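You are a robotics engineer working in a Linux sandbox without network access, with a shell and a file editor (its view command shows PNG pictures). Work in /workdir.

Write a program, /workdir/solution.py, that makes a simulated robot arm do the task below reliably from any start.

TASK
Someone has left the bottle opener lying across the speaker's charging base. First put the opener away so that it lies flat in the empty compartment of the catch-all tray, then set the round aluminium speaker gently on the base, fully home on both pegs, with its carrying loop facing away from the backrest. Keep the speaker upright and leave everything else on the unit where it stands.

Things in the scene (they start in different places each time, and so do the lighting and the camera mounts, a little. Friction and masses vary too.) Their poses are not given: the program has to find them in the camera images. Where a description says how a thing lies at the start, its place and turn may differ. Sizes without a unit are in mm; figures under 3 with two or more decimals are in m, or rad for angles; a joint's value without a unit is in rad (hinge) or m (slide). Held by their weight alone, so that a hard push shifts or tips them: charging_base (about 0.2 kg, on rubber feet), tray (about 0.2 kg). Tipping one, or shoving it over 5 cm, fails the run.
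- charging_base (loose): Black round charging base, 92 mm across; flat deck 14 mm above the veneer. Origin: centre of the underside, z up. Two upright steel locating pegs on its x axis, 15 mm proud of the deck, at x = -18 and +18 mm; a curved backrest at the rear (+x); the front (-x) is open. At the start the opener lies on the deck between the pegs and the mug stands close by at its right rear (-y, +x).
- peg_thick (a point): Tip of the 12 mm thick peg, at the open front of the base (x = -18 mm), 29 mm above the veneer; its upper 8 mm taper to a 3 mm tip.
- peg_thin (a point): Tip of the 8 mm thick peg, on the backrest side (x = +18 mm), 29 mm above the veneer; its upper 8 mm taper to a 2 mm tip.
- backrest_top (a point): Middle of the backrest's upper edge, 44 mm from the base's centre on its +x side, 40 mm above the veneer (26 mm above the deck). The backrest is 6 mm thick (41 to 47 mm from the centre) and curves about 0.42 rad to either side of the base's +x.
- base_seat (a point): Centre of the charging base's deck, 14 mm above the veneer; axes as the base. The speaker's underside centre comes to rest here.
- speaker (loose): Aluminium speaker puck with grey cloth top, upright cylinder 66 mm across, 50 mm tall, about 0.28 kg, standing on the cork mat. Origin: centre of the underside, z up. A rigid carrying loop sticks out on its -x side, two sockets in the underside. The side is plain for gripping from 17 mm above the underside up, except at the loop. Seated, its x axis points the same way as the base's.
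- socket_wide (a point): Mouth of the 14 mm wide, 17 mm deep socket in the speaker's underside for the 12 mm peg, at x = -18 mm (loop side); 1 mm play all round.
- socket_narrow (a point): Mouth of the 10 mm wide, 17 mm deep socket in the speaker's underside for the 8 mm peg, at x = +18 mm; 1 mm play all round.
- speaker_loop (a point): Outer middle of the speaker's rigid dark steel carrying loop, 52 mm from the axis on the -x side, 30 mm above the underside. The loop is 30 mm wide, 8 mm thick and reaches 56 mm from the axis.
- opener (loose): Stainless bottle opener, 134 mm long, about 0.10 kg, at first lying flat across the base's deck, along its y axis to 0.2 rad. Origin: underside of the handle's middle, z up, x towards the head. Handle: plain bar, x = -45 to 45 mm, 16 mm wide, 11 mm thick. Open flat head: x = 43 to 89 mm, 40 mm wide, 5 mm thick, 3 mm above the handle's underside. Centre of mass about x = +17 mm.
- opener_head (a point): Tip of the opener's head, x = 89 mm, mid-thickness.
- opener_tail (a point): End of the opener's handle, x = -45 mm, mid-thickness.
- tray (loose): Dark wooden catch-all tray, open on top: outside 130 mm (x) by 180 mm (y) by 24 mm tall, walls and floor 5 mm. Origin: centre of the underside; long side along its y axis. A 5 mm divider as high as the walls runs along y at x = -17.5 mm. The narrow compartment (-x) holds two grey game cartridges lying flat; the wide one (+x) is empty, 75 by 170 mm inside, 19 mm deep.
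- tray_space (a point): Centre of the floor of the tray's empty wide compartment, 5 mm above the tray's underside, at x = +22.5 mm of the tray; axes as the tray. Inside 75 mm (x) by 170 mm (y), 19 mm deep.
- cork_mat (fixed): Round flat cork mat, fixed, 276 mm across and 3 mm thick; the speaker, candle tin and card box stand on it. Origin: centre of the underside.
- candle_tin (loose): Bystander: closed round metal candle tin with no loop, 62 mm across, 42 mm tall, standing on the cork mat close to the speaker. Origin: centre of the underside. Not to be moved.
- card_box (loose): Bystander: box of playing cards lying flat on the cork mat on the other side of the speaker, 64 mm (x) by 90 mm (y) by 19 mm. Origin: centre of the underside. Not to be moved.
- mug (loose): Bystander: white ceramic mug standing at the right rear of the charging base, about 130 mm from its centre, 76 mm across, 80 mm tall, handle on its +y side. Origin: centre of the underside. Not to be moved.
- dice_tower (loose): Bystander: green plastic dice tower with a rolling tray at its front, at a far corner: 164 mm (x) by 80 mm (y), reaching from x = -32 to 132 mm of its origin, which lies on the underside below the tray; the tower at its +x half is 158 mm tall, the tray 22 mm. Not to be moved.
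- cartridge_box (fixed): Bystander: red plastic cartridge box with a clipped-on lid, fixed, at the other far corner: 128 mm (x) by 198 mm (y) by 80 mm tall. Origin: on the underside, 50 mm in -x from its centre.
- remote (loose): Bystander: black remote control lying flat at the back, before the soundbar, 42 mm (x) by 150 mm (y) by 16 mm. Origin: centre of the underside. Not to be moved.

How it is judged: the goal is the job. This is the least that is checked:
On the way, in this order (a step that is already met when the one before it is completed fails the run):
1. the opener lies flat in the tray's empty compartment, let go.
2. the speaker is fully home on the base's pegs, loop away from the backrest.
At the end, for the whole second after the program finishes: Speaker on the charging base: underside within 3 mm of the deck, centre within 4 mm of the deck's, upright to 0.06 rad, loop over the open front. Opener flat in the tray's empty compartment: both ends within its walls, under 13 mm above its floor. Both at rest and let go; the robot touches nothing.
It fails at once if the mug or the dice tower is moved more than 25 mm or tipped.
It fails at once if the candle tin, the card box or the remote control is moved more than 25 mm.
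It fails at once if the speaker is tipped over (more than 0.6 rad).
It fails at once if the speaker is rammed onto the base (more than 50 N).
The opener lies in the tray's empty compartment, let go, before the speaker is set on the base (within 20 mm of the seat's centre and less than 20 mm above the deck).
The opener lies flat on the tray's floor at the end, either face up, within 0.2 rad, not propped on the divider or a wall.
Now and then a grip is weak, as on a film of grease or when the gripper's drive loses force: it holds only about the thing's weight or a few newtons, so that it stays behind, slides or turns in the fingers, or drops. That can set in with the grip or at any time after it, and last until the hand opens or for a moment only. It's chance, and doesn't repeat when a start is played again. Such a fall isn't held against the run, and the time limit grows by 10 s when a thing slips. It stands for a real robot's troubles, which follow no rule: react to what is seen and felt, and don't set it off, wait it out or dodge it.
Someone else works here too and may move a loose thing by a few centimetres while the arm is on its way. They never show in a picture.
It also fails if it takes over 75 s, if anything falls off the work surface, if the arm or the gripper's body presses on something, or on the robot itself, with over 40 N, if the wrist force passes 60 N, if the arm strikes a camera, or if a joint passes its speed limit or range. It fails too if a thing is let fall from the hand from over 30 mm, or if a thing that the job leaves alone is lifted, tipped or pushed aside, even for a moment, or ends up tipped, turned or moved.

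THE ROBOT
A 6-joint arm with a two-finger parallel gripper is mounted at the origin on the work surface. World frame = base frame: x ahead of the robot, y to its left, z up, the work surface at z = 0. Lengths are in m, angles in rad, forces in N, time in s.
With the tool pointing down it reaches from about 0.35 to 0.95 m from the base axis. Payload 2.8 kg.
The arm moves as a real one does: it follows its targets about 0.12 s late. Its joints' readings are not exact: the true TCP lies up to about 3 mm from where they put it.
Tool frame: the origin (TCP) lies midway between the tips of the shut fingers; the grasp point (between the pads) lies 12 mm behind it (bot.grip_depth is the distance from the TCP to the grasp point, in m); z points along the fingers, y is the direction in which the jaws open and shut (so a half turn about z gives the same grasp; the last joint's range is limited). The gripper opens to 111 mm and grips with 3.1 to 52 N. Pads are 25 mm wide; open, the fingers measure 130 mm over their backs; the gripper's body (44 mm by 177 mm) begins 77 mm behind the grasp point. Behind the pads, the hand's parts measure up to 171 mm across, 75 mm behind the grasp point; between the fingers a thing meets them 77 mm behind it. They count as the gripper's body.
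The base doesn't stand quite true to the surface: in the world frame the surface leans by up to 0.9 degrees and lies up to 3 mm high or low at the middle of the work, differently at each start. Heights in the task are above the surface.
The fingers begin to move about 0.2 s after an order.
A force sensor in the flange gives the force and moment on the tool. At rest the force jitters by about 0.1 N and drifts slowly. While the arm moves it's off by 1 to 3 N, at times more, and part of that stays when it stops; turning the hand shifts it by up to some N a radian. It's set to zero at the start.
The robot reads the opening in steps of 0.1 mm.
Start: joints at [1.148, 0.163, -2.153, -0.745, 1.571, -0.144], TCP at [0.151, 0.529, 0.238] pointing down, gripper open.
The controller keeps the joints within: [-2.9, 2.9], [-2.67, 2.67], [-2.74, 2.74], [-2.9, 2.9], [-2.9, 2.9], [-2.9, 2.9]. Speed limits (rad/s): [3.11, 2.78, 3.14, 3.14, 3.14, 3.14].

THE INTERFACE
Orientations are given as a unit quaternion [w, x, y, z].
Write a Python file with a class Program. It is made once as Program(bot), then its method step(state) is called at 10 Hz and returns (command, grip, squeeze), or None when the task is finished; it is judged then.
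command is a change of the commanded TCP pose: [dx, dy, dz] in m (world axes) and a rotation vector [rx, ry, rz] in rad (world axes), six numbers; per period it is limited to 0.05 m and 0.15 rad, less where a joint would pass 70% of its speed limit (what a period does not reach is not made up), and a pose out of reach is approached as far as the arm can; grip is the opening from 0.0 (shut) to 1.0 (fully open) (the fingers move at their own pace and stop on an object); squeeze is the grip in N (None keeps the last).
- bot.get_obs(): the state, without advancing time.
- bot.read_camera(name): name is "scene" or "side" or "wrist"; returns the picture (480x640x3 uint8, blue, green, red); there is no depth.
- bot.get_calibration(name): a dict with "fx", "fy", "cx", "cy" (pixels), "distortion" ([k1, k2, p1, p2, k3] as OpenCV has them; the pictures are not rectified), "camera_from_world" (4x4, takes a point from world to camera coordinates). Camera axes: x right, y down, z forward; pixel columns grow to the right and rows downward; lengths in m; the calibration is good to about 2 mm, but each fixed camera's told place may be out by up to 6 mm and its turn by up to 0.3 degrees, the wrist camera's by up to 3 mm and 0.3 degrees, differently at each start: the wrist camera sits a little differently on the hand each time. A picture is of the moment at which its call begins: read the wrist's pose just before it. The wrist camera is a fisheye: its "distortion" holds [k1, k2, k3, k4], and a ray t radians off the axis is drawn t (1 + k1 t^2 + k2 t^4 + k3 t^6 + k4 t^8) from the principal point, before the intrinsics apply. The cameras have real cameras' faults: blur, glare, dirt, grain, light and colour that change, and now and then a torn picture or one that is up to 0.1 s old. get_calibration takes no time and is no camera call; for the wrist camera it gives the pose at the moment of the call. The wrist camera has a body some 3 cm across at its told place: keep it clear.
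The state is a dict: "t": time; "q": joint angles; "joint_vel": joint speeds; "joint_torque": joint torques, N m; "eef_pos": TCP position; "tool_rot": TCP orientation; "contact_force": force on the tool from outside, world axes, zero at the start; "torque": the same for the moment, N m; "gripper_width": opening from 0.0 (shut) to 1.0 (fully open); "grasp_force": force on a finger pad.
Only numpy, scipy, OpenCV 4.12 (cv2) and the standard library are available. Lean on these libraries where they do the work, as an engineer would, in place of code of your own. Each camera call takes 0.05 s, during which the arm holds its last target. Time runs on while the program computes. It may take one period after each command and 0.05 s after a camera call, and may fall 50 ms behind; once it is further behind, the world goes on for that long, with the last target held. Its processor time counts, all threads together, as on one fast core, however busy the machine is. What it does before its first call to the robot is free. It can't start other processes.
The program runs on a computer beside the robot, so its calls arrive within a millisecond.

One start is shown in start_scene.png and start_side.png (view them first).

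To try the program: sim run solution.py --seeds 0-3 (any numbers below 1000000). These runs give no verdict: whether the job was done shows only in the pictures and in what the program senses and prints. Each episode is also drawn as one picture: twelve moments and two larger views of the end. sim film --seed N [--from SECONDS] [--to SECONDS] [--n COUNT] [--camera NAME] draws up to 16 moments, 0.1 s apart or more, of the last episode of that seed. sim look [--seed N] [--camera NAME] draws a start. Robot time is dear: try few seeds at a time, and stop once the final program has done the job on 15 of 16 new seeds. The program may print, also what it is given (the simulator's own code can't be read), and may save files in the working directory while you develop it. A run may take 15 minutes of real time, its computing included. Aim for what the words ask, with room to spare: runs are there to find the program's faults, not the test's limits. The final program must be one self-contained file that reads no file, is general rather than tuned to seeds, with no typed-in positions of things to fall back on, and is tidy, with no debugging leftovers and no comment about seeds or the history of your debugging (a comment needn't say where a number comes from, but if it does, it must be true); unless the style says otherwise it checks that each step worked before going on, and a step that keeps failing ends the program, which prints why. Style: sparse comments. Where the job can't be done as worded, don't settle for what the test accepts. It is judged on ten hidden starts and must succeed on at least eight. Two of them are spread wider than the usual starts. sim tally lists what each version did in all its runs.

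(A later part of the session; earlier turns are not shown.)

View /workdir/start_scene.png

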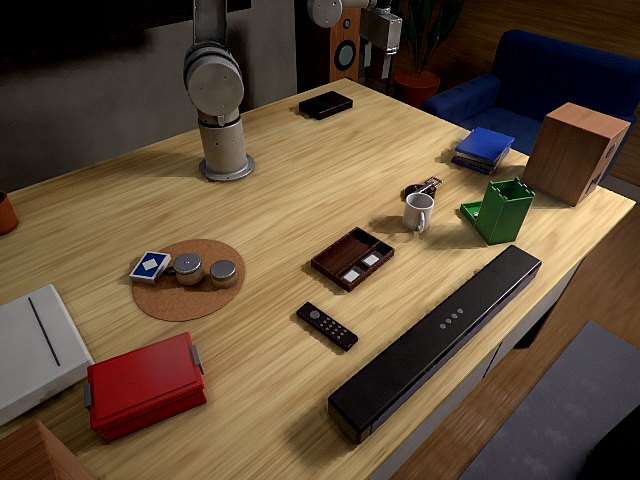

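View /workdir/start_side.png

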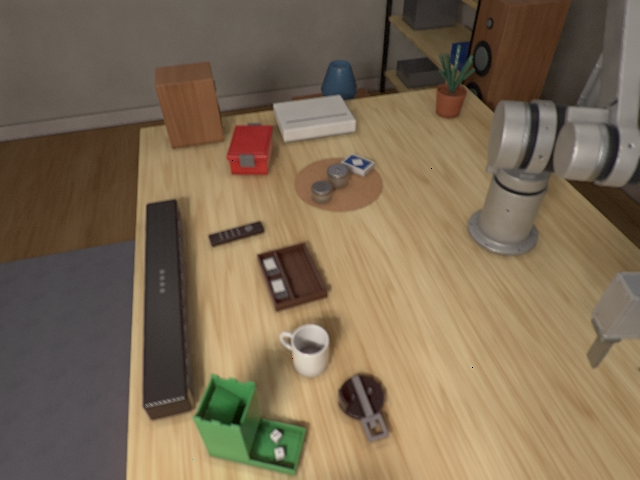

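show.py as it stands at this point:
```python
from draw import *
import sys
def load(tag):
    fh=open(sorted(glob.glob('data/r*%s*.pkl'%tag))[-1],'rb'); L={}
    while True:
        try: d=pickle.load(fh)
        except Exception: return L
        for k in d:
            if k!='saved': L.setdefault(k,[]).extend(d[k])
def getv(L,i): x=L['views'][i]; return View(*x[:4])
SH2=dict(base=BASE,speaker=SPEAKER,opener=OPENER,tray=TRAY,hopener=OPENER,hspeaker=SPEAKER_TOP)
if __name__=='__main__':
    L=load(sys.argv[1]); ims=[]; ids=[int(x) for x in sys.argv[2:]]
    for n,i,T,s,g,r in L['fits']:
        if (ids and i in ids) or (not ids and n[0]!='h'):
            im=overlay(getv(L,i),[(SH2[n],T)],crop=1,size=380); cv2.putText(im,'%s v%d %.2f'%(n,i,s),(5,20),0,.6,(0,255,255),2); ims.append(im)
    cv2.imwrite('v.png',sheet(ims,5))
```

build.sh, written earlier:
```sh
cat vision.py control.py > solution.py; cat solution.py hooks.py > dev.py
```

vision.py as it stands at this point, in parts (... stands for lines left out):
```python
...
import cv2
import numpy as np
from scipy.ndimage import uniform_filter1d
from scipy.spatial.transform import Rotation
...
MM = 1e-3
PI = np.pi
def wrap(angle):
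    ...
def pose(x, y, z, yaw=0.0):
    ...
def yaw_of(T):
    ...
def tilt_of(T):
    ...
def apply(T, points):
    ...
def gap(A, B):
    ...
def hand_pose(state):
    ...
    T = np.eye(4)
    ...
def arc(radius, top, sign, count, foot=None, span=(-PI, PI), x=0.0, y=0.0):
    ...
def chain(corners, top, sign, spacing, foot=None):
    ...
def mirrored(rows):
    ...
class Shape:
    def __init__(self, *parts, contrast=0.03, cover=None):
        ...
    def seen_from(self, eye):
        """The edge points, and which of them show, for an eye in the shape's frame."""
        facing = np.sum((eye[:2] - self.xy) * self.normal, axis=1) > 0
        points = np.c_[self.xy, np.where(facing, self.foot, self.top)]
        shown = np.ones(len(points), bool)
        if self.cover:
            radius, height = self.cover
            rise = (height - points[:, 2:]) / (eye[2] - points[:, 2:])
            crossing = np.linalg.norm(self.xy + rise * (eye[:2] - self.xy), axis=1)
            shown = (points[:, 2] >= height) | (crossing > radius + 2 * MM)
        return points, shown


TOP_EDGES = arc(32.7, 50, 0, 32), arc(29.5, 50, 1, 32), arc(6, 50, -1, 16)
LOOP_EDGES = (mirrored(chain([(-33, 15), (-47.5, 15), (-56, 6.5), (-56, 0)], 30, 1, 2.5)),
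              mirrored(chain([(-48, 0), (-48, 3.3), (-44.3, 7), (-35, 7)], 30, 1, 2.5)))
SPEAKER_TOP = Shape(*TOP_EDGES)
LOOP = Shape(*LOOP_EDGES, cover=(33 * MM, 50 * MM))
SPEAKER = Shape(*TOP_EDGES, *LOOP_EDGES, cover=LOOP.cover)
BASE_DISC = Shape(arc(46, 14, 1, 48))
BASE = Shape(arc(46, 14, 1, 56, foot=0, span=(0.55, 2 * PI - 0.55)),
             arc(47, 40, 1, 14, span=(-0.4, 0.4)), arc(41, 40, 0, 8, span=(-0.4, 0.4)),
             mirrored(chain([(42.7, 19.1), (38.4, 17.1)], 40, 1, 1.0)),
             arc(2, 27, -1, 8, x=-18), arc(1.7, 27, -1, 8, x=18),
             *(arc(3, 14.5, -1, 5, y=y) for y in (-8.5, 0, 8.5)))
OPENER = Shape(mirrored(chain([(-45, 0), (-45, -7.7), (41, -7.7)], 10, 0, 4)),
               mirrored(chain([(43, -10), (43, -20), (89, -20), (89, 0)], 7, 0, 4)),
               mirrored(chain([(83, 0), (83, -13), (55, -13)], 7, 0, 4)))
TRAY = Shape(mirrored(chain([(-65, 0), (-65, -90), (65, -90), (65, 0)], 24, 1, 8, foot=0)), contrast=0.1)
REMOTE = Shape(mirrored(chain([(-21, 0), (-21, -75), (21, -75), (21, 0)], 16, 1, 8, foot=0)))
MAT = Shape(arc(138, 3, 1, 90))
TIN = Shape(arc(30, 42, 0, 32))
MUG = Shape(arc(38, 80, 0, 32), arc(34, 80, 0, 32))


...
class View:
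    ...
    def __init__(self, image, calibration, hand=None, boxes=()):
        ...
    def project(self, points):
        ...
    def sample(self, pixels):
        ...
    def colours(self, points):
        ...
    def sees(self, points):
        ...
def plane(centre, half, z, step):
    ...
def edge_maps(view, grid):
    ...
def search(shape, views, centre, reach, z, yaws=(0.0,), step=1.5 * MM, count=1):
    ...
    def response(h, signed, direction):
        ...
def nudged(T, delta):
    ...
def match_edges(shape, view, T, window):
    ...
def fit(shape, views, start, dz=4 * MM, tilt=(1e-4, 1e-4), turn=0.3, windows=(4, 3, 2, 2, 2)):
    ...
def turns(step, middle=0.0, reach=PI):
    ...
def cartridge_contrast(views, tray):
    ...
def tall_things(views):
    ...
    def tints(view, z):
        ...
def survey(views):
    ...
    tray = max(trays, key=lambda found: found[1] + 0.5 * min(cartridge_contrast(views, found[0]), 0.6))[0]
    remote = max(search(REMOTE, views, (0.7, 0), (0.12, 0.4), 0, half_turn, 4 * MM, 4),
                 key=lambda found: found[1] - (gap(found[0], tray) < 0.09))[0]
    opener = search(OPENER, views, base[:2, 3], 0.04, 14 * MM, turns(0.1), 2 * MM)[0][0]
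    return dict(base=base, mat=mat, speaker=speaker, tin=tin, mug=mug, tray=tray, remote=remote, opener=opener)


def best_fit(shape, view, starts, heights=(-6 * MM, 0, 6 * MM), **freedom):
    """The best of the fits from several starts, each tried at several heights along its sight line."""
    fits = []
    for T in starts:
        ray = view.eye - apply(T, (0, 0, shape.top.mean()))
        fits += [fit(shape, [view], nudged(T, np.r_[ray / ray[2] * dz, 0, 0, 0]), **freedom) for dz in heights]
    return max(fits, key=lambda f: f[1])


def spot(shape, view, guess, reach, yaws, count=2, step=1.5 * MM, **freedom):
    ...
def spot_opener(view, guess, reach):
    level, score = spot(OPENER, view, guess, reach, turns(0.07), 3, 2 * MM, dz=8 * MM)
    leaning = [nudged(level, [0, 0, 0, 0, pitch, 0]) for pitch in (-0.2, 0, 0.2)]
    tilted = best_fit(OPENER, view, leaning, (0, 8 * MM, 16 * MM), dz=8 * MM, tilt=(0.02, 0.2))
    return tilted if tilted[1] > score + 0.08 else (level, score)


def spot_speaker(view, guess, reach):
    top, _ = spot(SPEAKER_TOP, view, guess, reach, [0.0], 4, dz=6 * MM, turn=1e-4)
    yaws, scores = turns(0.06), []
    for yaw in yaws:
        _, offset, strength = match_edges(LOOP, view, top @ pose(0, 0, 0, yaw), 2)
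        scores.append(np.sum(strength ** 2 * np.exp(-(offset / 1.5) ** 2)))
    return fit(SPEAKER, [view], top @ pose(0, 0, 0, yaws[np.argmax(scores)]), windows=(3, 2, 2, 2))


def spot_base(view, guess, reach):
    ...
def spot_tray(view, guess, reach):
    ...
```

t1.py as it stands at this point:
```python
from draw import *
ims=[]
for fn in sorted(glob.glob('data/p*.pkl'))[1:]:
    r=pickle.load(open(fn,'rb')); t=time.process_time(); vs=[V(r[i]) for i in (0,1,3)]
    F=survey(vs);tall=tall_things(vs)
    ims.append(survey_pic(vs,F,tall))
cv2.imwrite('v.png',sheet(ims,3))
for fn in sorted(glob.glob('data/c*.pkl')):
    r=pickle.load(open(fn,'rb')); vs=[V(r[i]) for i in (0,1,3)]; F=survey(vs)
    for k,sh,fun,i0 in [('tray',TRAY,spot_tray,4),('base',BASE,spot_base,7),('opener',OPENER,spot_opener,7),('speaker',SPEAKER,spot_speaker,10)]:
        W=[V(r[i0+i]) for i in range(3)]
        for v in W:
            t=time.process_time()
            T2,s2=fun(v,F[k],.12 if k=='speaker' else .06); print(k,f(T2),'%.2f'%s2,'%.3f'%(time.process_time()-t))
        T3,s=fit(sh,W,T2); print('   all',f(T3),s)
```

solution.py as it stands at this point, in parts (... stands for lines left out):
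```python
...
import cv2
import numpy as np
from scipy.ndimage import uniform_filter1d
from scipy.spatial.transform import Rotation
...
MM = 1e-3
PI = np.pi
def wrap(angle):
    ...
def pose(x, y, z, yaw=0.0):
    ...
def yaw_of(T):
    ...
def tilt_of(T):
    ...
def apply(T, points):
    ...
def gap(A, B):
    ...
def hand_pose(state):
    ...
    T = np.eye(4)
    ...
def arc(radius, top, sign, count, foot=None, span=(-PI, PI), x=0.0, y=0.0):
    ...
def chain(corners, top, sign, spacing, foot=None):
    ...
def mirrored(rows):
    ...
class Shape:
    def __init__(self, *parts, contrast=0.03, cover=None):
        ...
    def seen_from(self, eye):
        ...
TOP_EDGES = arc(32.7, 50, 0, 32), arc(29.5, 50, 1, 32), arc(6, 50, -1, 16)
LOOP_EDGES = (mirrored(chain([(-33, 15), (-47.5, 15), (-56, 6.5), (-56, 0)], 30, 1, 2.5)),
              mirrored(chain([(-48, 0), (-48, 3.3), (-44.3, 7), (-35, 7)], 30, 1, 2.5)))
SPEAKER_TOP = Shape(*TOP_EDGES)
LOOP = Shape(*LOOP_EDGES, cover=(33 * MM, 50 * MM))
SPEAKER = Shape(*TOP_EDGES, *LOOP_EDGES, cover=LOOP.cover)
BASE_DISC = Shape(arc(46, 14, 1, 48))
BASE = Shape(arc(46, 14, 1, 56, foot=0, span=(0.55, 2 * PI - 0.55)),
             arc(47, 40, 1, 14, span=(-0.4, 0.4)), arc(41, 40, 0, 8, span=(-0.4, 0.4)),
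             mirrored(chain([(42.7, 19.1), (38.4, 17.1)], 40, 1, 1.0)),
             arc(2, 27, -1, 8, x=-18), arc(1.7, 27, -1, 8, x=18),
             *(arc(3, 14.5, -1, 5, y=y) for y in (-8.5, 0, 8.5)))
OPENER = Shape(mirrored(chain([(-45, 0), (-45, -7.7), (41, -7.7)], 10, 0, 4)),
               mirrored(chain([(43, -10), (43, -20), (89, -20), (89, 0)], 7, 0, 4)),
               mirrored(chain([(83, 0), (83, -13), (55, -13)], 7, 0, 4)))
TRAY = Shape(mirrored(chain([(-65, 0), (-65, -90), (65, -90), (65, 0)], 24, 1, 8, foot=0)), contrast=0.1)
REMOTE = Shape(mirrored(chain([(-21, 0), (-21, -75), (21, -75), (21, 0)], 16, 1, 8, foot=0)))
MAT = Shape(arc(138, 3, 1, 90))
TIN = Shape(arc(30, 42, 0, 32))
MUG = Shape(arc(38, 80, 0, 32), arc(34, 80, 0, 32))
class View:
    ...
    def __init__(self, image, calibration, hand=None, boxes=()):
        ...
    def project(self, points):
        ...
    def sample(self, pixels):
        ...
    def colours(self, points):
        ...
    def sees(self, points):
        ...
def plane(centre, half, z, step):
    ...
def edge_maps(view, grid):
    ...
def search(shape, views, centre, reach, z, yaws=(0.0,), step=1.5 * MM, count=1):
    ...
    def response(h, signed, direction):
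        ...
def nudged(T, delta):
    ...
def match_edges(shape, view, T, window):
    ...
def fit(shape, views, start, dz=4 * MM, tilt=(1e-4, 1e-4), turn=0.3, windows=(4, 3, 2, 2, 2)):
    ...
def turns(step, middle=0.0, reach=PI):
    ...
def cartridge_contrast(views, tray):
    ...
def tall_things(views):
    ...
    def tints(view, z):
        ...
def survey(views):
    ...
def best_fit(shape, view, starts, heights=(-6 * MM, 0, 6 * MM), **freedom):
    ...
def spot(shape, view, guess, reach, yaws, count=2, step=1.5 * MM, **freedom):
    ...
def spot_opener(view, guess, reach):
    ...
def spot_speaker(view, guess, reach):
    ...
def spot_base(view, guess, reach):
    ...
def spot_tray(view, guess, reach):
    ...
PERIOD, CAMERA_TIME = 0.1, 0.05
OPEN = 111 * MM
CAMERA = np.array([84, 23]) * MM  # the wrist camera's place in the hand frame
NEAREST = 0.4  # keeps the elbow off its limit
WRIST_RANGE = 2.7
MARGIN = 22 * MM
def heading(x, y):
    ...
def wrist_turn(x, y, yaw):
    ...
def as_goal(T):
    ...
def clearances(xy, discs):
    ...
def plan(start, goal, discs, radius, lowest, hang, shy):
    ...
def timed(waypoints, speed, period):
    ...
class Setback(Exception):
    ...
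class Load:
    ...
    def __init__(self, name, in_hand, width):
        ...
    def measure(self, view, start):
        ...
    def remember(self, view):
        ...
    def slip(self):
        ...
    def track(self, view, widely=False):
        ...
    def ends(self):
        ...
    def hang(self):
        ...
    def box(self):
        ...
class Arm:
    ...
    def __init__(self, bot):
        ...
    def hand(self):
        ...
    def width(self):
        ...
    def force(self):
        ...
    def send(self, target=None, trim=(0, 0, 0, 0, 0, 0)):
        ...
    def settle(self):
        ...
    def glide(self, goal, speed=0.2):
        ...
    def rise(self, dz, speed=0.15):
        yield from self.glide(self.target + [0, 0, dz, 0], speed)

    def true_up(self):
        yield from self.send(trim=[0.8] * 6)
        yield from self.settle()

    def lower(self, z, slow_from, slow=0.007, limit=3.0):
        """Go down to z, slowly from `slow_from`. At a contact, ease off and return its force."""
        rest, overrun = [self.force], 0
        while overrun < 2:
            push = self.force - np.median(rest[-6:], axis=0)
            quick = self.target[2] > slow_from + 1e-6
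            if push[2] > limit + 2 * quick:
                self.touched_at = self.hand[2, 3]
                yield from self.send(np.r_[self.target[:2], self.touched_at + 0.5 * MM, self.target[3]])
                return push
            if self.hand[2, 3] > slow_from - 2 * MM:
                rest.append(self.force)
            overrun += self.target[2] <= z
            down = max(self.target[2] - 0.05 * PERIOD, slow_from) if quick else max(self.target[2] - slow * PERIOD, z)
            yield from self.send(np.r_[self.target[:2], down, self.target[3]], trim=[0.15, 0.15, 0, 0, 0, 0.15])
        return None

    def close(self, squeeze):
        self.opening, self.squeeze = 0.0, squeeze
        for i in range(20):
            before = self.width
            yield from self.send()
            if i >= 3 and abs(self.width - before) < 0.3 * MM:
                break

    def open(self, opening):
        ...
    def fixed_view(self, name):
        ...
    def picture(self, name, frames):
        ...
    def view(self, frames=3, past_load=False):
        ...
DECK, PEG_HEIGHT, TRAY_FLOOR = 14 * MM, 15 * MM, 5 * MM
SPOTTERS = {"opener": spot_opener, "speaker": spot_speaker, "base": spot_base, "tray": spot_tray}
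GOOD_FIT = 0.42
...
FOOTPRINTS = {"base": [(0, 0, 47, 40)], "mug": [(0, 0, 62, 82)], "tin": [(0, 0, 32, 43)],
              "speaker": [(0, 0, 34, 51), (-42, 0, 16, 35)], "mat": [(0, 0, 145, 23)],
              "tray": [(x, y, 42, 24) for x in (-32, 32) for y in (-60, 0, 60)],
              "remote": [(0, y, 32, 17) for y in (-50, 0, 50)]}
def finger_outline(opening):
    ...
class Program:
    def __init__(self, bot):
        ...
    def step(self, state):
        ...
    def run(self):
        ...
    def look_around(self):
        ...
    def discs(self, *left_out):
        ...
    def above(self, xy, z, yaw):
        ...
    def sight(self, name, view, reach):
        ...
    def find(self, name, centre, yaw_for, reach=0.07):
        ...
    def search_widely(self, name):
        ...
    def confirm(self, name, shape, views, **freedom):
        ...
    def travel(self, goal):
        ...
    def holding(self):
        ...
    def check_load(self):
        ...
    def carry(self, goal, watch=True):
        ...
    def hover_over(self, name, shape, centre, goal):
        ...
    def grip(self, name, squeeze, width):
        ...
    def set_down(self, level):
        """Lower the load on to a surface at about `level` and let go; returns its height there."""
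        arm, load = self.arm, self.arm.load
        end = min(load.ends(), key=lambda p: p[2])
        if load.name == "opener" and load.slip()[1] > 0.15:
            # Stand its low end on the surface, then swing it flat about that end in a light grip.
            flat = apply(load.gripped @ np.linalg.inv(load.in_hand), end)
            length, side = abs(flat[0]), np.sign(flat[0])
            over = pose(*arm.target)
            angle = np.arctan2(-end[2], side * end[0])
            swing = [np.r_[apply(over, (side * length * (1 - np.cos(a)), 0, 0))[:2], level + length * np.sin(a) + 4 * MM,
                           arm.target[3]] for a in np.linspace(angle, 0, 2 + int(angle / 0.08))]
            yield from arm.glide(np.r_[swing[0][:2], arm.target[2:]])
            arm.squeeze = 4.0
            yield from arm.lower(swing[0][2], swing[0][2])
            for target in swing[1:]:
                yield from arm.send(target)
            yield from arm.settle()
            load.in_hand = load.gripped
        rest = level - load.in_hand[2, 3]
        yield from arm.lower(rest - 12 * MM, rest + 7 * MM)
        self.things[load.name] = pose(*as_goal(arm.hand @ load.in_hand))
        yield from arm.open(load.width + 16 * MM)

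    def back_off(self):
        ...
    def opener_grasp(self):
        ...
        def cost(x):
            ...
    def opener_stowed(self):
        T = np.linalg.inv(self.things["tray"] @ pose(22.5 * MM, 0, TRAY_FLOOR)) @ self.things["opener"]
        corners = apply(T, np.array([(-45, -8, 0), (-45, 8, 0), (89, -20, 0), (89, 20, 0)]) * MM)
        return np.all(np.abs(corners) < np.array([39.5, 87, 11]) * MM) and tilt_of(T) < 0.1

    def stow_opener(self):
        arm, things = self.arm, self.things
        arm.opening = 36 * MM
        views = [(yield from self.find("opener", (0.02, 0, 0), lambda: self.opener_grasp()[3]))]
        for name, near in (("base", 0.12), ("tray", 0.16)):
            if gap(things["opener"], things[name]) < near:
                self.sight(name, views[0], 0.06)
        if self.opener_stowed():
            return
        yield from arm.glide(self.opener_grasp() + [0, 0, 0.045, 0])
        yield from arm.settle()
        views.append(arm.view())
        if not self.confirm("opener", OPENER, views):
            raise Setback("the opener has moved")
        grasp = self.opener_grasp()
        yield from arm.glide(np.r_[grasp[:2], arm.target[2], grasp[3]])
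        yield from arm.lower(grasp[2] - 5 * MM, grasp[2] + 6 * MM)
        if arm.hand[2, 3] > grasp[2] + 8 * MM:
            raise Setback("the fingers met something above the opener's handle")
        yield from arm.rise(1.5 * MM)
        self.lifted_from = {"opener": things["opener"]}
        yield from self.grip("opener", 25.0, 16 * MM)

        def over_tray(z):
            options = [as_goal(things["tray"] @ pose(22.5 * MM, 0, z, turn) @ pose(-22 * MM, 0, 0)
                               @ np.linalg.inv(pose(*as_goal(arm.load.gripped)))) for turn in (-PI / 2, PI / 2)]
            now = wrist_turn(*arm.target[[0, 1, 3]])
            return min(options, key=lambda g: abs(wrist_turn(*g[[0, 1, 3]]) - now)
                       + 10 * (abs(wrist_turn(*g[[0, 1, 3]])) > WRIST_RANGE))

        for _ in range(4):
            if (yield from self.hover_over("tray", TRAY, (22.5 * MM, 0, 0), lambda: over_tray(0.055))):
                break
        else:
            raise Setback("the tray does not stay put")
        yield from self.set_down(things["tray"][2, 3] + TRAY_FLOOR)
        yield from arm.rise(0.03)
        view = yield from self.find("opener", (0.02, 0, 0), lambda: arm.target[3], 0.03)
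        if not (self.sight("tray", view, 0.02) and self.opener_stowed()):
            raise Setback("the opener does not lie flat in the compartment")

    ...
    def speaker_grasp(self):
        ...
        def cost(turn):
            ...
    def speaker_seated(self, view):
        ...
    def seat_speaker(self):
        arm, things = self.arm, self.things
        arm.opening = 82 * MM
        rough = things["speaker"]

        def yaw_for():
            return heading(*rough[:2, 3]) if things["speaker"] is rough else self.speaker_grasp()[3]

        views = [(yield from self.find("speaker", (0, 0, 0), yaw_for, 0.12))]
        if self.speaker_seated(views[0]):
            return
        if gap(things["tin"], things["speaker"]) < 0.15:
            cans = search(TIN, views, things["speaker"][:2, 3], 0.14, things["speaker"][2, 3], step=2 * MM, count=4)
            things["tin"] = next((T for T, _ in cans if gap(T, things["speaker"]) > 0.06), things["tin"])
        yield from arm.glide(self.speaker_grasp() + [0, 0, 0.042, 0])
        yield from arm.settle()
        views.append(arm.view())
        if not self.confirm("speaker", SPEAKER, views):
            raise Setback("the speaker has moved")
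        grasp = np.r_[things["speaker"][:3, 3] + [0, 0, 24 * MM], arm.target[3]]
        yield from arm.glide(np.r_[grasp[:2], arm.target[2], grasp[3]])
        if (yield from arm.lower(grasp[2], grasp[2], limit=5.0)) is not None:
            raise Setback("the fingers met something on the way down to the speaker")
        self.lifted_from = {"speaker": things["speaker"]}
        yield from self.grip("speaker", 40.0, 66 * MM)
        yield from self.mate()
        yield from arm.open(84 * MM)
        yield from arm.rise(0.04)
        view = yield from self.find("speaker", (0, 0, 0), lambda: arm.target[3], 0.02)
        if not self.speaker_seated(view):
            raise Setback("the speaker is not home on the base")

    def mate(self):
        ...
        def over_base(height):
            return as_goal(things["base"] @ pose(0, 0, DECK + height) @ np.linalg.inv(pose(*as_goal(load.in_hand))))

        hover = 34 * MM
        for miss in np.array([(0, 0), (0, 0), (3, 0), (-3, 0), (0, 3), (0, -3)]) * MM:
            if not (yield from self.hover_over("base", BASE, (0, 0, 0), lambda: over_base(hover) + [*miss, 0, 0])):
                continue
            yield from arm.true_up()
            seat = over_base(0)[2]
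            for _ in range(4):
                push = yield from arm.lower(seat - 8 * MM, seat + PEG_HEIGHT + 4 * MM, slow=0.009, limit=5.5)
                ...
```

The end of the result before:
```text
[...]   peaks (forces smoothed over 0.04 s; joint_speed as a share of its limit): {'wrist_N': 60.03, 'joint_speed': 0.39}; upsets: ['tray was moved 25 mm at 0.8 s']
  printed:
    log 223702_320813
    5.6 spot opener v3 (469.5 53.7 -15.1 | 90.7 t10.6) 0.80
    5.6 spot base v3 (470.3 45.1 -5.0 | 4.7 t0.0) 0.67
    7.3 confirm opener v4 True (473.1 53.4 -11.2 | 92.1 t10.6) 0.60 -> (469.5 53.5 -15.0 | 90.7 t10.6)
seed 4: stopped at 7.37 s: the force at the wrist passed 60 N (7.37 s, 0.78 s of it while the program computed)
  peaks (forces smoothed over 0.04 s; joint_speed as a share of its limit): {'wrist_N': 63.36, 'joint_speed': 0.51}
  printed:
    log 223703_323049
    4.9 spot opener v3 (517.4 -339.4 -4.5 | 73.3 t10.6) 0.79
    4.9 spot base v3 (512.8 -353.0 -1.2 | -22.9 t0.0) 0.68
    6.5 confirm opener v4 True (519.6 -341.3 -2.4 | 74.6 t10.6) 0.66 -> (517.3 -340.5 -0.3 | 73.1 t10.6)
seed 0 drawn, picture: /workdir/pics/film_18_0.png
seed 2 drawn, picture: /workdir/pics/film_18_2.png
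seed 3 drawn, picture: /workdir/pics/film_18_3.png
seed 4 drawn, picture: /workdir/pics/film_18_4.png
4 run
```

```bash
cd /workdir; cat > t2.py <<'E'
from show import *
ims=[]
for tag in ['223688','223702_321','223702_320','223703','223570']:
    L=load(tag); B=[x for x in L['fits'] if x[0]=='base'][0]; O=[x for x in L['fits'] if x[0]=='opener'][0]
    vs=[getv(L,3),getv(L,4)]
    b=fit(BASE,vs,B[2])[0]
    T=pose(*O[2][:2,3],b[2,3]+.014,yaw_of(O[2]))
    T=search(OPENER,vs[:1],T[:2,3],.02,T[2,3],turns(.02,yaw_of(T),.1),.001)[0][0]
    T,s=fit(OPENER,vs,T,dz=1e-4)
    print(tag,f(B[2]),f(b),f(T),s,[ (f(x[0]),round(x[1],2)) for x in (fit(OPENER,vs,T),fit(OPENER,vs[:1],T))])
    for v in vs:
        g=plane((.022,0),(300,110),.0085,.00025); im=v.colours(apply(T,g).astype(np.float32)); im=np.uint8(255*np.clip(im/np.percentile(im,99),0,1)**.7).copy()
        for p in OPENER.xy: cv2.circle(im,(int(round(p[1]/.00025))+110,int(round((p[0]-.022)/.00025))+300),1,(0,255,0),-1)
        ims.append(im)
cv2.imwrite('v.png',cv2.resize(sheet(ims,5),None,fx=1.4,fy=1.4))
E
python3 t2.py
```

View /workdir/v.png

```text
223688 (550.6 -72.9 0.5 | 21.7 t0.0) (550.7 -72.8 -0.3 | 21.5 t0.0) (548.6 -70.0 13.7 | 115.2 t0.0) 0.5051158123720559 [('(548.8 -71.0 17.8 | 115.2 t0.0)', 0.57), ('(548.2 -70.1 14.0 | 115.6 t0.0)', 0.62)]
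223702_321 (509.2 -298.2 -6.6 | -12.0 t0.0) (509.2 -298.2 -6.1 | -12.0 t0.0) (509.8 -293.9 7.9 | 85.6 t0.0) 0.590210322102492 [('(510.0 -294.3 5.6 | 85.6 t0.0)', 0.61), ('(510.1 -292.8 7.7 | 86.0 t0.0)', 0.61)]
223702_320 (470.3 45.1 -5.0 | 4.7 t0.0) (470.4 45.1 -4.1 | 4.8 t0.0) (470.3 51.4 9.9 | 90.7 t0.0) 0.5527759997161378 [('(470.4 51.4 11.4 | 90.7 t0.0)', 0.57), ('(469.6 55.9 -2.2 | 90.8 t0.0)', 0.7)]
223703 (512.8 -353.0 -1.2 | -22.9 t0.0) (512.9 -353.0 1.2 | -22.8 t0.0) (516.3 -343.0 15.2 | 73.0 t0.0) 0.621928527704766 [('(516.6 -343.2 13.6 | 73.2 t0.0)', 0.64), ('(516.4 -342.1 11.7 | 72.9 t0.0)', 0.67)]
223570 (567.8 -23.3 -1.9 | -17.1 t0.0) (567.8 -23.4 -2.7 | -17.1 t0.0) (570.5 -18.6 11.3 | 68.0 t0.0) 0.572670551145307 [('(570.5 -18.5 12.4 | 68.0 t0.0)', 0.59), ('(570.0 -18.1 8.6 | 68.2 t0.0)', 0.74)]
```

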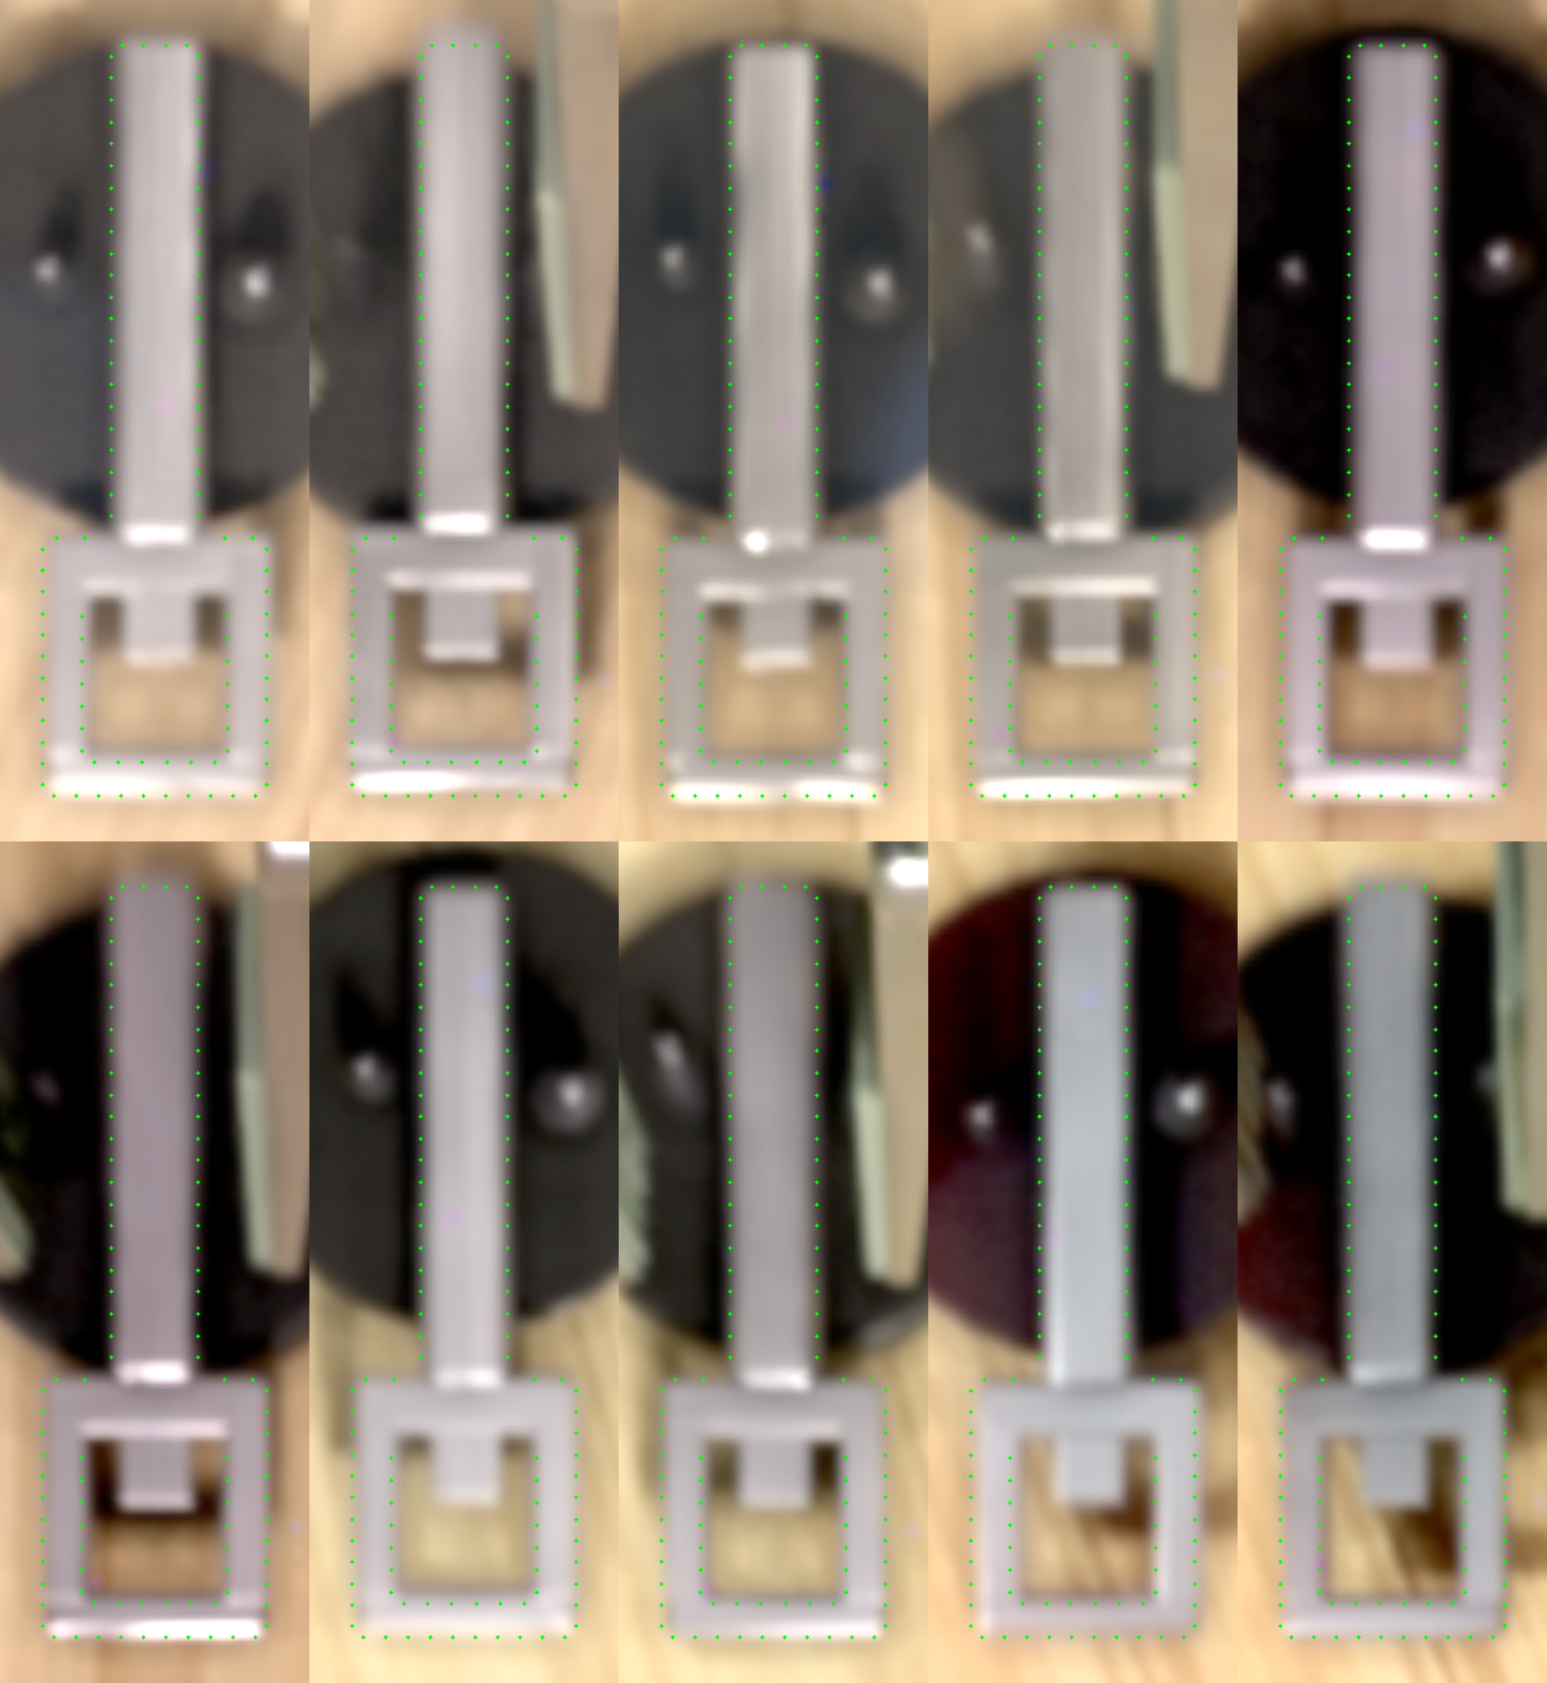

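```bash
cd /workdir; python3 - <<'E'
s=open('/workdir/vision.py').read()
a=s.index("OPENER = Shape"); b=s.index("TRAY = Shape")
s=s[:a]+'''OPENER = Shape(mirrored(chain([(-45, 0), (-45, -7.8), (41, -7.8)], 10, 0, 4)),
               mirrored(chain([(43, -10), (43, -19.7), (89, -19.7), (89, 0)], 7, 0, 4)),
               mirrored(chain([(82, 0), (82, -12), (55, -12)], 7, 0, 4)),
               mirrored(chain([(56, -6), (65, -6), (65, 0)], 7, 0, 4)))
'''+s[b:]
a=s.index("def best_fit"); b=s.index("def spot_speaker")
s=s[:a]+'''def best_fit(shape, views, starts, heights=(-6 * MM, 0, 6 * MM), **freedom):
    """The best of the fits from several starts, each tried at several heights along its sight line."""
    fits = []
    for T in starts:
        ray = views[0].eye - apply(T, (0, 0, shape.top.mean()))
        fits += [fit(shape, views, nudged(T, np.r_[ray / ray[2] * dz, 0, 0, 0]), **freedom) for dz in heights]
    return max(fits, key=lambda f: f[1])


def spot(shape, view, guess, reach, yaws, count=2, step=1.5 * MM, **freedom):
    found = search(shape, [view], guess[:2, 3], reach, guess[2, 3], yaws, step, count)
    return best_fit(shape, [view], [T for T, _ in found], **freedom)


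def spot_opener(view, guess, reach):
    return spot(OPENER, view, guess, reach, turns(0.07), 3, 2 * MM, dz=6 * MM)


def triangulate_opener(views, guess):
    """The opener may lie level or, after a fall, be propped on something."""
    level = best_fit(OPENER, views, [guess], np.array([-8, 0, 8, 16]) * MM, dz=0.02)
    leaning = [nudged(level[0], [0, 0, 0, 0, pitch, 0]) for pitch in (-0.2, 0.2)]
    tilted = best_fit(OPENER, views, leaning, (0, 8 * MM), dz=0.02, tilt=(0.02, 0.2))
    return tilted[0] if tilted[1] > level[1] + 0.06 else level[0]


'''+s[b:]
open('/workdir/vision.py','w').write(s)
s=open('/workdir/control.py').read()
a=s.index("    def lower("); b=s.index("    def close(")
s=s[:a]+'''    def lower(self, z, beyond=0.0, slow_from=14 * MM, limit=3.0):
        """Go down to z and `beyond`, ever more slowly. At a contact, ease off and return its force."""
        rest, overrun = [self.force], 0
        while overrun < 2:
            push = self.force - np.median(rest[-6:], axis=0)
            height = self.target[2] - z
            quick = height > slow_from + 1e-6
            if push[2] > limit + 2 * quick:
                self.touched_at = self.hand[2, 3]
                yield from self.send(np.r_[self.target[:2], self.touched_at + 0.5 * MM, self.target[3]])
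                return push
            if self.hand[2, 3] - z > max(slow_from - 4 * MM, 0):
                rest.append(self.force)
            overrun += height < 1e-6 - beyond
            speed = 0.05 if quick else 0.012 if height > 3 * MM else 0.007
            height = max(height - speed * PERIOD, slow_from if quick else -beyond)
            yield from self.send(np.r_[self.target[:2], z + height, self.target[3]], trim=[0.15, 0.15, 0, 0, 0, 0.15])
        return None

'''+s[b:]
s=s.replace("arm.lower(swing[0][2], swing[0][2])","arm.lower(swing[0][2], slow_from=6 * MM)")
s=s.replace("arm.lower(rest - 12 * MM, rest + 7 * MM)","arm.lower(rest, 12 * MM)")
s=s.replace("arm.lower(grasp[2] - 5 * MM, grasp[2] + 6 * MM)","arm.lower(grasp[2], 6 * MM)")
s=s.replace("arm.lower(grasp[2], grasp[2], limit=5.0)","arm.lower(grasp[2], slow_from=0, limit=5.0)")
s=s.replace("arm.lower(seat - 8 * MM, seat + PEG_HEIGHT + 4 * MM, slow=0.009, limit=5.5)","arm.lower(seat, 8 * MM, PEG_HEIGHT + 5 * MM, limit=5.5)")
s=s.replace("np.array([39.5, 87, 11]) * MM) and tilt_of(T) < 0.1","np.array([38.5, 86, 16]) * MM)")
s=s.replace('''        if not self.confirm("opener", OPENER, views):''','''        things["opener"] = triangulate_opener(views, things["opener"])
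        if not self.confirm("opener", OPENER, views):''')
open('/workdir/control.py','w').write(s)
E
cat > t2.py <<'E'
from show import *
for tag in ['223688','223702_321','223702_320','223703','223570']:
    L=load(tag); B=[x for x in L['fits'] if x[0]=='base'][0]; O=[x for x in L['fits'] if x[0]=='opener'][0]
    vs=[getv(L,3),getv(L,4)]
    b=fit(BASE,vs,B[2])[0]
    T,s=spot_opener(vs[0],O[4],.07); t=time.process_time(); T2=triangulate_opener(vs,T); t=time.process_time()-t
    print(tag,'deck %.1f'%(b[2,3]*1e3+14),f(T),'%.2f'%s,f(T2),fit(OPENER,vs[1:],T2)[1],t)
for fn in sorted(glob.glob('data/c*.pkl')):
    r=pickle.load(open(fn,'rb')); vs=[V(r[i]) for i in (0,1,3)]; F=survey(vs)
    vs=[V(r[8]),V(r[9])]; b=fit(BASE,vs,spot_base(vs[0],F['base'],.03)[0])[0]
    T,s=spot_opener(vs[0],F['opener'],.07); T2=triangulate_opener(vs,T)
    print('deck %.1f'%(b[2,3]*1e3+14),f(T),'%.2f'%s,f(T2),fit(OPENER,vs[1:],T2)[1])
E
python3 t2.py
```

```text
223688 deck 13.7 (548.1 -69.8 14.9 | 116.0 t0.0) 0.61 (548.7 -70.5 19.2 | 115.3 t0.0) 0.5276407282703478 0.11092248399999982
223702_321 deck 7.9 (509.9 -294.4 2.2 | 86.3 t0.0) 0.62 (510.2 -294.4 2.4 | 85.9 t0.0) 0.6070742010867772 0.11098805399999989
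223702_320 deck 9.9 (469.0 52.1 10.2 | 90.4 t0.0) 0.55 (470.5 51.0 5.3 | 91.0 t0.0) 0.6061729594422215 0.0920745380000001
223703 deck 15.2 (516.0 -342.4 14.7 | 72.6 t0.0) 0.63 (516.4 -342.6 14.7 | 72.9 t0.0) 0.6542303145296061 0.10685954099999995
223570 deck 11.3 (570.3 -17.6 12.0 | 68.2 t0.0) 0.70 (570.6 -17.9 13.2 | 68.3 t0.0) 0.5793653449627627 0.08632292600000024
deck 12.4 (571.8 -14.6 12.3 | 68.4 t0.0) 0.75 (571.6 -14.8 12.3 | 68.4 t0.0) 0.758205367613068
deck 16.9 (535.6 -217.3 15.6 | 77.9 t0.0) 0.66 (535.5 -217.2 16.1 | 77.8 t0.0) 0.6846928892863271
deck 5.1 (512.7 -316.6 6.7 | 76.1 t0.0) 0.61 (511.9 -316.3 6.6 | 75.5 t0.0) 0.5417316161568322
```

```bash
cd /workdir; python3 - <<'E'
s=open('/workdir/control.py').read()
s=s.replace('''        things["opener"] = triangulate_opener(views, things["opener"])
        if not self.confirm("opener", OPENER, views):''','''        if gap(things["opener"] @ pose(17 * MM, 0, 0), things["base"]) < 0.04 and self.confirm("base", BASE, views):
            things["opener"][2, 3] = things["base"][2, 3] + DECK
        else:
            things["opener"] = triangulate_opener(views, things["opener"])
        if not self.confirm("opener", OPENER, views, dz=0.1 * MM):''')
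s=s.replace("arm.lower(grasp[2], 6 * MM)","arm.lower(grasp[2], 9 * MM)").replace("grasp[2] + 8 * MM:","grasp[2] + 10 * MM:")
open('/workdir/control.py','w').write(s)
E
sh build.sh; sim run dev.py --seeds 0,2,3
```

```text
seed 0: ran (28.27 s, 1.32 s of it while the program computed)
  peaks (forces smoothed over 0.04 s; joint_speed as a share of its limit): {'wrist_N': 15.22, 'joint_speed': 0.44}
  printed:
    Traceback (most recent call last):
      File "/workdir/dev.py", line 1023, in _step
        try: r=_st(s,st)
               ~~~^^^^^^
      File "/workdir/dev.py", line 627, in step
        return next(self.script, None)
      File "/workdir/dev.py", line 634, in run
        yield from attempt()
      File "/workdir/dev.py", line 944, in seat_speaker
        if (yield from arm.lower(grasp[2], slow_from=0, limit=5.0)) is not None:
                       ~~~~~~~~~^^^^^^^^^^^^^^^^^^^^^^^^^^^^^^^^^^
    TypeError: _low() missing 1 required positional argument: 'sf'
    log 223783_325527
    5.5 spot opener v3 (548.1 -69.8 14.9 | 115.8 t0.0) 0.61
    5.5 spot base v3 (550.5 -72.8 0.7 | 21.6 t0.0) 0.65
    6.9 confirm base v4 False (550.7 -72.0 0.0 | 21.1 t0.0) 0.32 -> (550.5 -72.8 0.7 | 21.6 t0.0)
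    6.9 confirm opener v4 True (548.0 -70.8 18.0 | 114.5 t0.0) 0.55 -> (548.7 -70.5 18.8 | 115.5 t0.0)
    9.6 lower [-3.6  2.1  6.5] z 17.4 (slow from 9.0, end 18.8) peak [ 6.7  2.1 13.5]
    10.6 grip opener v5 (-20.0 -0.2 -1.5 | -0.5 t0.1) (-19.9 0.2 0.4 | -0.6 t0.1) 0.64 w15.8
    13.7 TRACK opener v19 True True 4.4mm 0.068 0.79/0.64
    14.7 TRACK opener v23 True True 4.6mm 0.071 0.78/0.64
    15.0 spot tray v24 (432.6 236.4 -7.1 | -34.0 t0.0) 0.57
    16.2 confirm tray v25 True (433.9 235.0 -8.2 | -34.0 t0.0) 0.55 -> (432.7 236.2 -6.1 | -34.0 t0.0)
    18.1 lower [0.1 0.7 3.8] z 11.3 (slow from 12.0, end 4.6) peak [1.  1.6 3.2]
    20.3 spot opener v27 (439.8 204.4 7.3 | 56.8 t0.0) 0.72
    20.3 spot tray v27 (435.8 236.4 -4.6 | -34.1 t0.0) 0.51
    22.5 spot speaker v28 (450.0 -250.7 0.6 | 93.0 t0.0) 0.81
    25.4 spot speaker v29 (452.3 -253.9 0.3 | 93.0 t0.0) 0.77
    26.8 confirm speaker v30 True (453.4 -255.1 0.2 | 93.0 t0.0) 0.73 -> (452.6 -253.7 2.4 | 92.8 t0.0)
    Traceback (most recent call last):
      File "/workdir/dev.py", line 1023, in _step
        try: r=_st(s,st)
               ~~~^^^^^^
      File "/workdir/dev.py", line 627, in step
        return next(self.script, None)
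      File "/workdir/dev.py", line 634, in run
        yield from attempt()
      File "/workdir/dev.py", line 944, in seat_speaker
        if (yield from arm.lower(grasp[2], slow_from=0, limit=5.0)) is not None:
                       ~~~~~~~~~^^^^^^^^^^^^^^^^^^^^^^^^^^^^^^^^^^
    TypeError: _low() missing 1 required positional argument: 'sf'
seed 2: ran (28.07 s, 1.77 s of it while the program computed)
  peaks (forces smoothed over 0.04 s; joint_speed as a share of its limit): {'wrist_N': 31.05, 'joint_speed': 0.51}; upsets: ['tray was moved 19 mm at 12.7 s']
  printed:
    Traceback (most recent call last):
      File "/workdir/dev.py", line 1023, in _step
        try: r=_st(s,st)
               ~~~^^^^^^
      File "/workdir/dev.py", line 627, in step
        return next(self.script, None)
      File "/workdir/dev.py", line 634, in run
        yield from attempt()
      File "/workdir/dev.py", line 944, in seat_speaker
        if (yield from arm.lower(grasp[2], slow_from=0, limit=5.0)) is not None:
                       ~~~~~~~~~^^^^^^^^^^^^^^^^^^^^^^^^^^^^^^^^^^
    TypeError: _low() missing 1 required positional argument: 'sf'
    log 223783_321462
    5.2 spot opener v3 (510.0 -294.5 2.0 | 86.3 t0.0) 0.62
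    5.2 spot base v3 (509.3 -298.3 -6.6 | -11.9 t0.0) 0.70
    6.8 confirm base v4 True (508.7 -300.2 -8.1 | -12.4 t0.0) 0.48 -> (509.2 -298.3 -6.2 | -11.9 t0.0)
    6.8 confirm opener v4 True (509.4 -293.8 8.7 | 85.4 t0.0) 0.59 -> (509.7 -293.5 7.8 | 85.8 t0.0)
    8.7 lower [-6.8  4.1 13.2] z 11.8 (slow from 9.0, end 7.8) peak [14.4 10.2 24.5]
    9.7 grip opener v5 (-20.7 -1.0 -7.0 | -0.3 t0.1) (-20.3 -0.6 -4.1 | -0.4 t0.2) 0.58 w15.8
    14.3 spot tray v27 (447.0 267.7 1.1 | 97.5 t0.0) 0.49
    15.6 confirm tray v28 True (446.8 267.5 0.9 | 97.4 t0.0) 0.52 -> (446.9 267.7 1.6 | 97.5 t0.0)
    18.8 lower [-1.6  0.2  8.4] z 10.3 (slow from 12.0, end 13.6) peak [ 2.3  2.  11.8]
    20.9 spot opener v30 (422.0 290.0 3.1 | 7.5 t0.0) 0.76
    20.9 spot tray v30 (446.2 267.8 0.1 | 97.5 t0.0) 0.55
    22.4 spot speaker v31 (482.4 12.4 -1.5 | 115.6 t0.0) 0.57
    25.2 spot speaker v32 (487.1 11.8 -0.8 | 115.8 t0.0) 0.62
    26.6 confirm speaker v33 True (486.5 11.9 0.5 | 116.3 t0.0) 0.58 -> (486.8 11.8 0.2 | 116.2 t0.0)
    Traceback (most recent call last):
      File "/workdir/dev.py", line 1023, in _step
        try: r=_st(s,st)
               ~~~^^^^^^
      File "/workdir/dev.py", line 627, in step
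        return next(self.script, None)
      File "/workdir/dev.py", line 634, in run
        yield from attempt()
      File "/workdir/dev.py", line 944, in seat_speaker
        if (yield from arm.lower(grasp[2], slow_from=0, limit=5.0)) is not None:
                       ~~~~~~~~~^^^^^^^^^^^^^^^^^^^^^^^^^^^^^^^^^^
    TypeError: _low() missing 1 required positional argument: 'sf'
seed 3: ran (27.62 s, 1.22 s of it while the program computed)
  peaks (forces smoothed over 0.04 s; joint_speed as a share of its limit): {'wrist_N': 17.71, 'joint_speed': 0.42}; upsets: ['tray was moved 25 mm at 0.8 s']
  printed:
    Traceback (most recent call last):
      File "/workdir/dev.py", line 1023, in _step
        try: r=_st(s,st)
               ~~~^^^^^^
      File "/workdir/dev.py", line 627, in step
        return next(self.script, None)
      File "/workdir/dev.py", line 634, in run
        yield from attempt()
      File "/workdir/dev.py", line 944, in seat_speaker
        if (yield from arm.lower(grasp[2], slow_from=0, limit=5.0)) is not None:
                       ~~~~~~~~~^^^^^^^^^^^^^^^^^^^^^^^^^^^^^^^^^^
    TypeError: _low() missing 1 required positional argument: 'sf'
    log 223783_320813
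    5.9 spot opener v3 (469.2 52.2 10.2 | 90.2 t0.0) 0.57
    5.9 spot base v3 (470.3 45.1 -5.6 | 4.7 t0.0) 0.69
    7.3 confirm base v4 True (470.7 43.0 -6.0 | 4.4 t0.0) 0.51 -> (470.3 45.0 -3.8 | 4.8 t0.0)
    7.3 confirm opener v4 True (470.5 51.3 10.2 | 90.5 t0.0) 0.62 -> (470.2 51.9 10.2 | 90.9 t0.0)
    9.5 lower [-5.   5.3  8.8] z 12.2 (slow from 9.0, end 10.2) peak [ 9.4  7.2 14.6]
    10.5 grip opener v5 (-16.5 0.1 -4.9 | -0.5 t0.1) (-16.7 0.5 -1.1 | -0.7 t1.7) 0.61 w15.7
    13.3 spot tray v17 (331.3 392.2 -11.8 | 6.4 t0.0) 0.70
    14.5 spot tray v23 (332.3 387.2 -11.1 | 6.3 t0.0) 0.66
    15.6 confirm tray v24 True (332.9 388.5 -10.7 | 6.3 t0.0) 0.79 -> (332.3 388.1 -12.2 | 6.2 t0.0)
    17.5 lower [-2.5 -1.6  9.6] z 5.3 (slow from 12.0, end -2.3) peak [ 3.4  1.8 14. ]
    19.6 spot opener v26 (358.7 369.8 2.0 | 97.5 t0.0) 0.70
    19.6 spot tray v26 (336.1 391.2 -12.5 | 6.1 t0.0) 0.68
    22.5 spot speaker v27 (413.7 -343.4 -6.2 | -0.0 t0.0) 0.81
    24.6 spot speaker v28 (412.9 -343.8 -5.7 | -0.2 t0.0) 0.80
    26.1 confirm speaker v29 True (411.5 -343.9 -5.9 | -0.2 t0.0) 0.60 -> (412.7 -343.5 -4.3 | 0.1 t0.0)
    Traceback (most recent call last):
      File "/workdir/dev.py", line 1023, in _step
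        try: r=_st(s,st)
               ~~~^^^^^^
      File "/workdir/dev.py", line 627, in step
        return next(self.script, None)
      File "/workdir/dev.py", line 634, in run
        yield from attempt()
      File "/workdir/dev.py", line 944, in seat_speaker
        if (yield from arm.lower(grasp[2], slow_from=0, limit=5.0)) is not None:
                       ~~~~~~~~~^^^^^^^^^^^^^^^^^^^^^^^^^^^^^^^^^^
    TypeError: _low() missing 1 required positional argument: 'sf'
seed 0 drawn, picture: /workdir/pics/film_21_0.png
seed 2 drawn, picture: /workdir/pics/film_21_2.png
seed 3 drawn, picture: /workdir/pics/film_21_3.png
3 run
```

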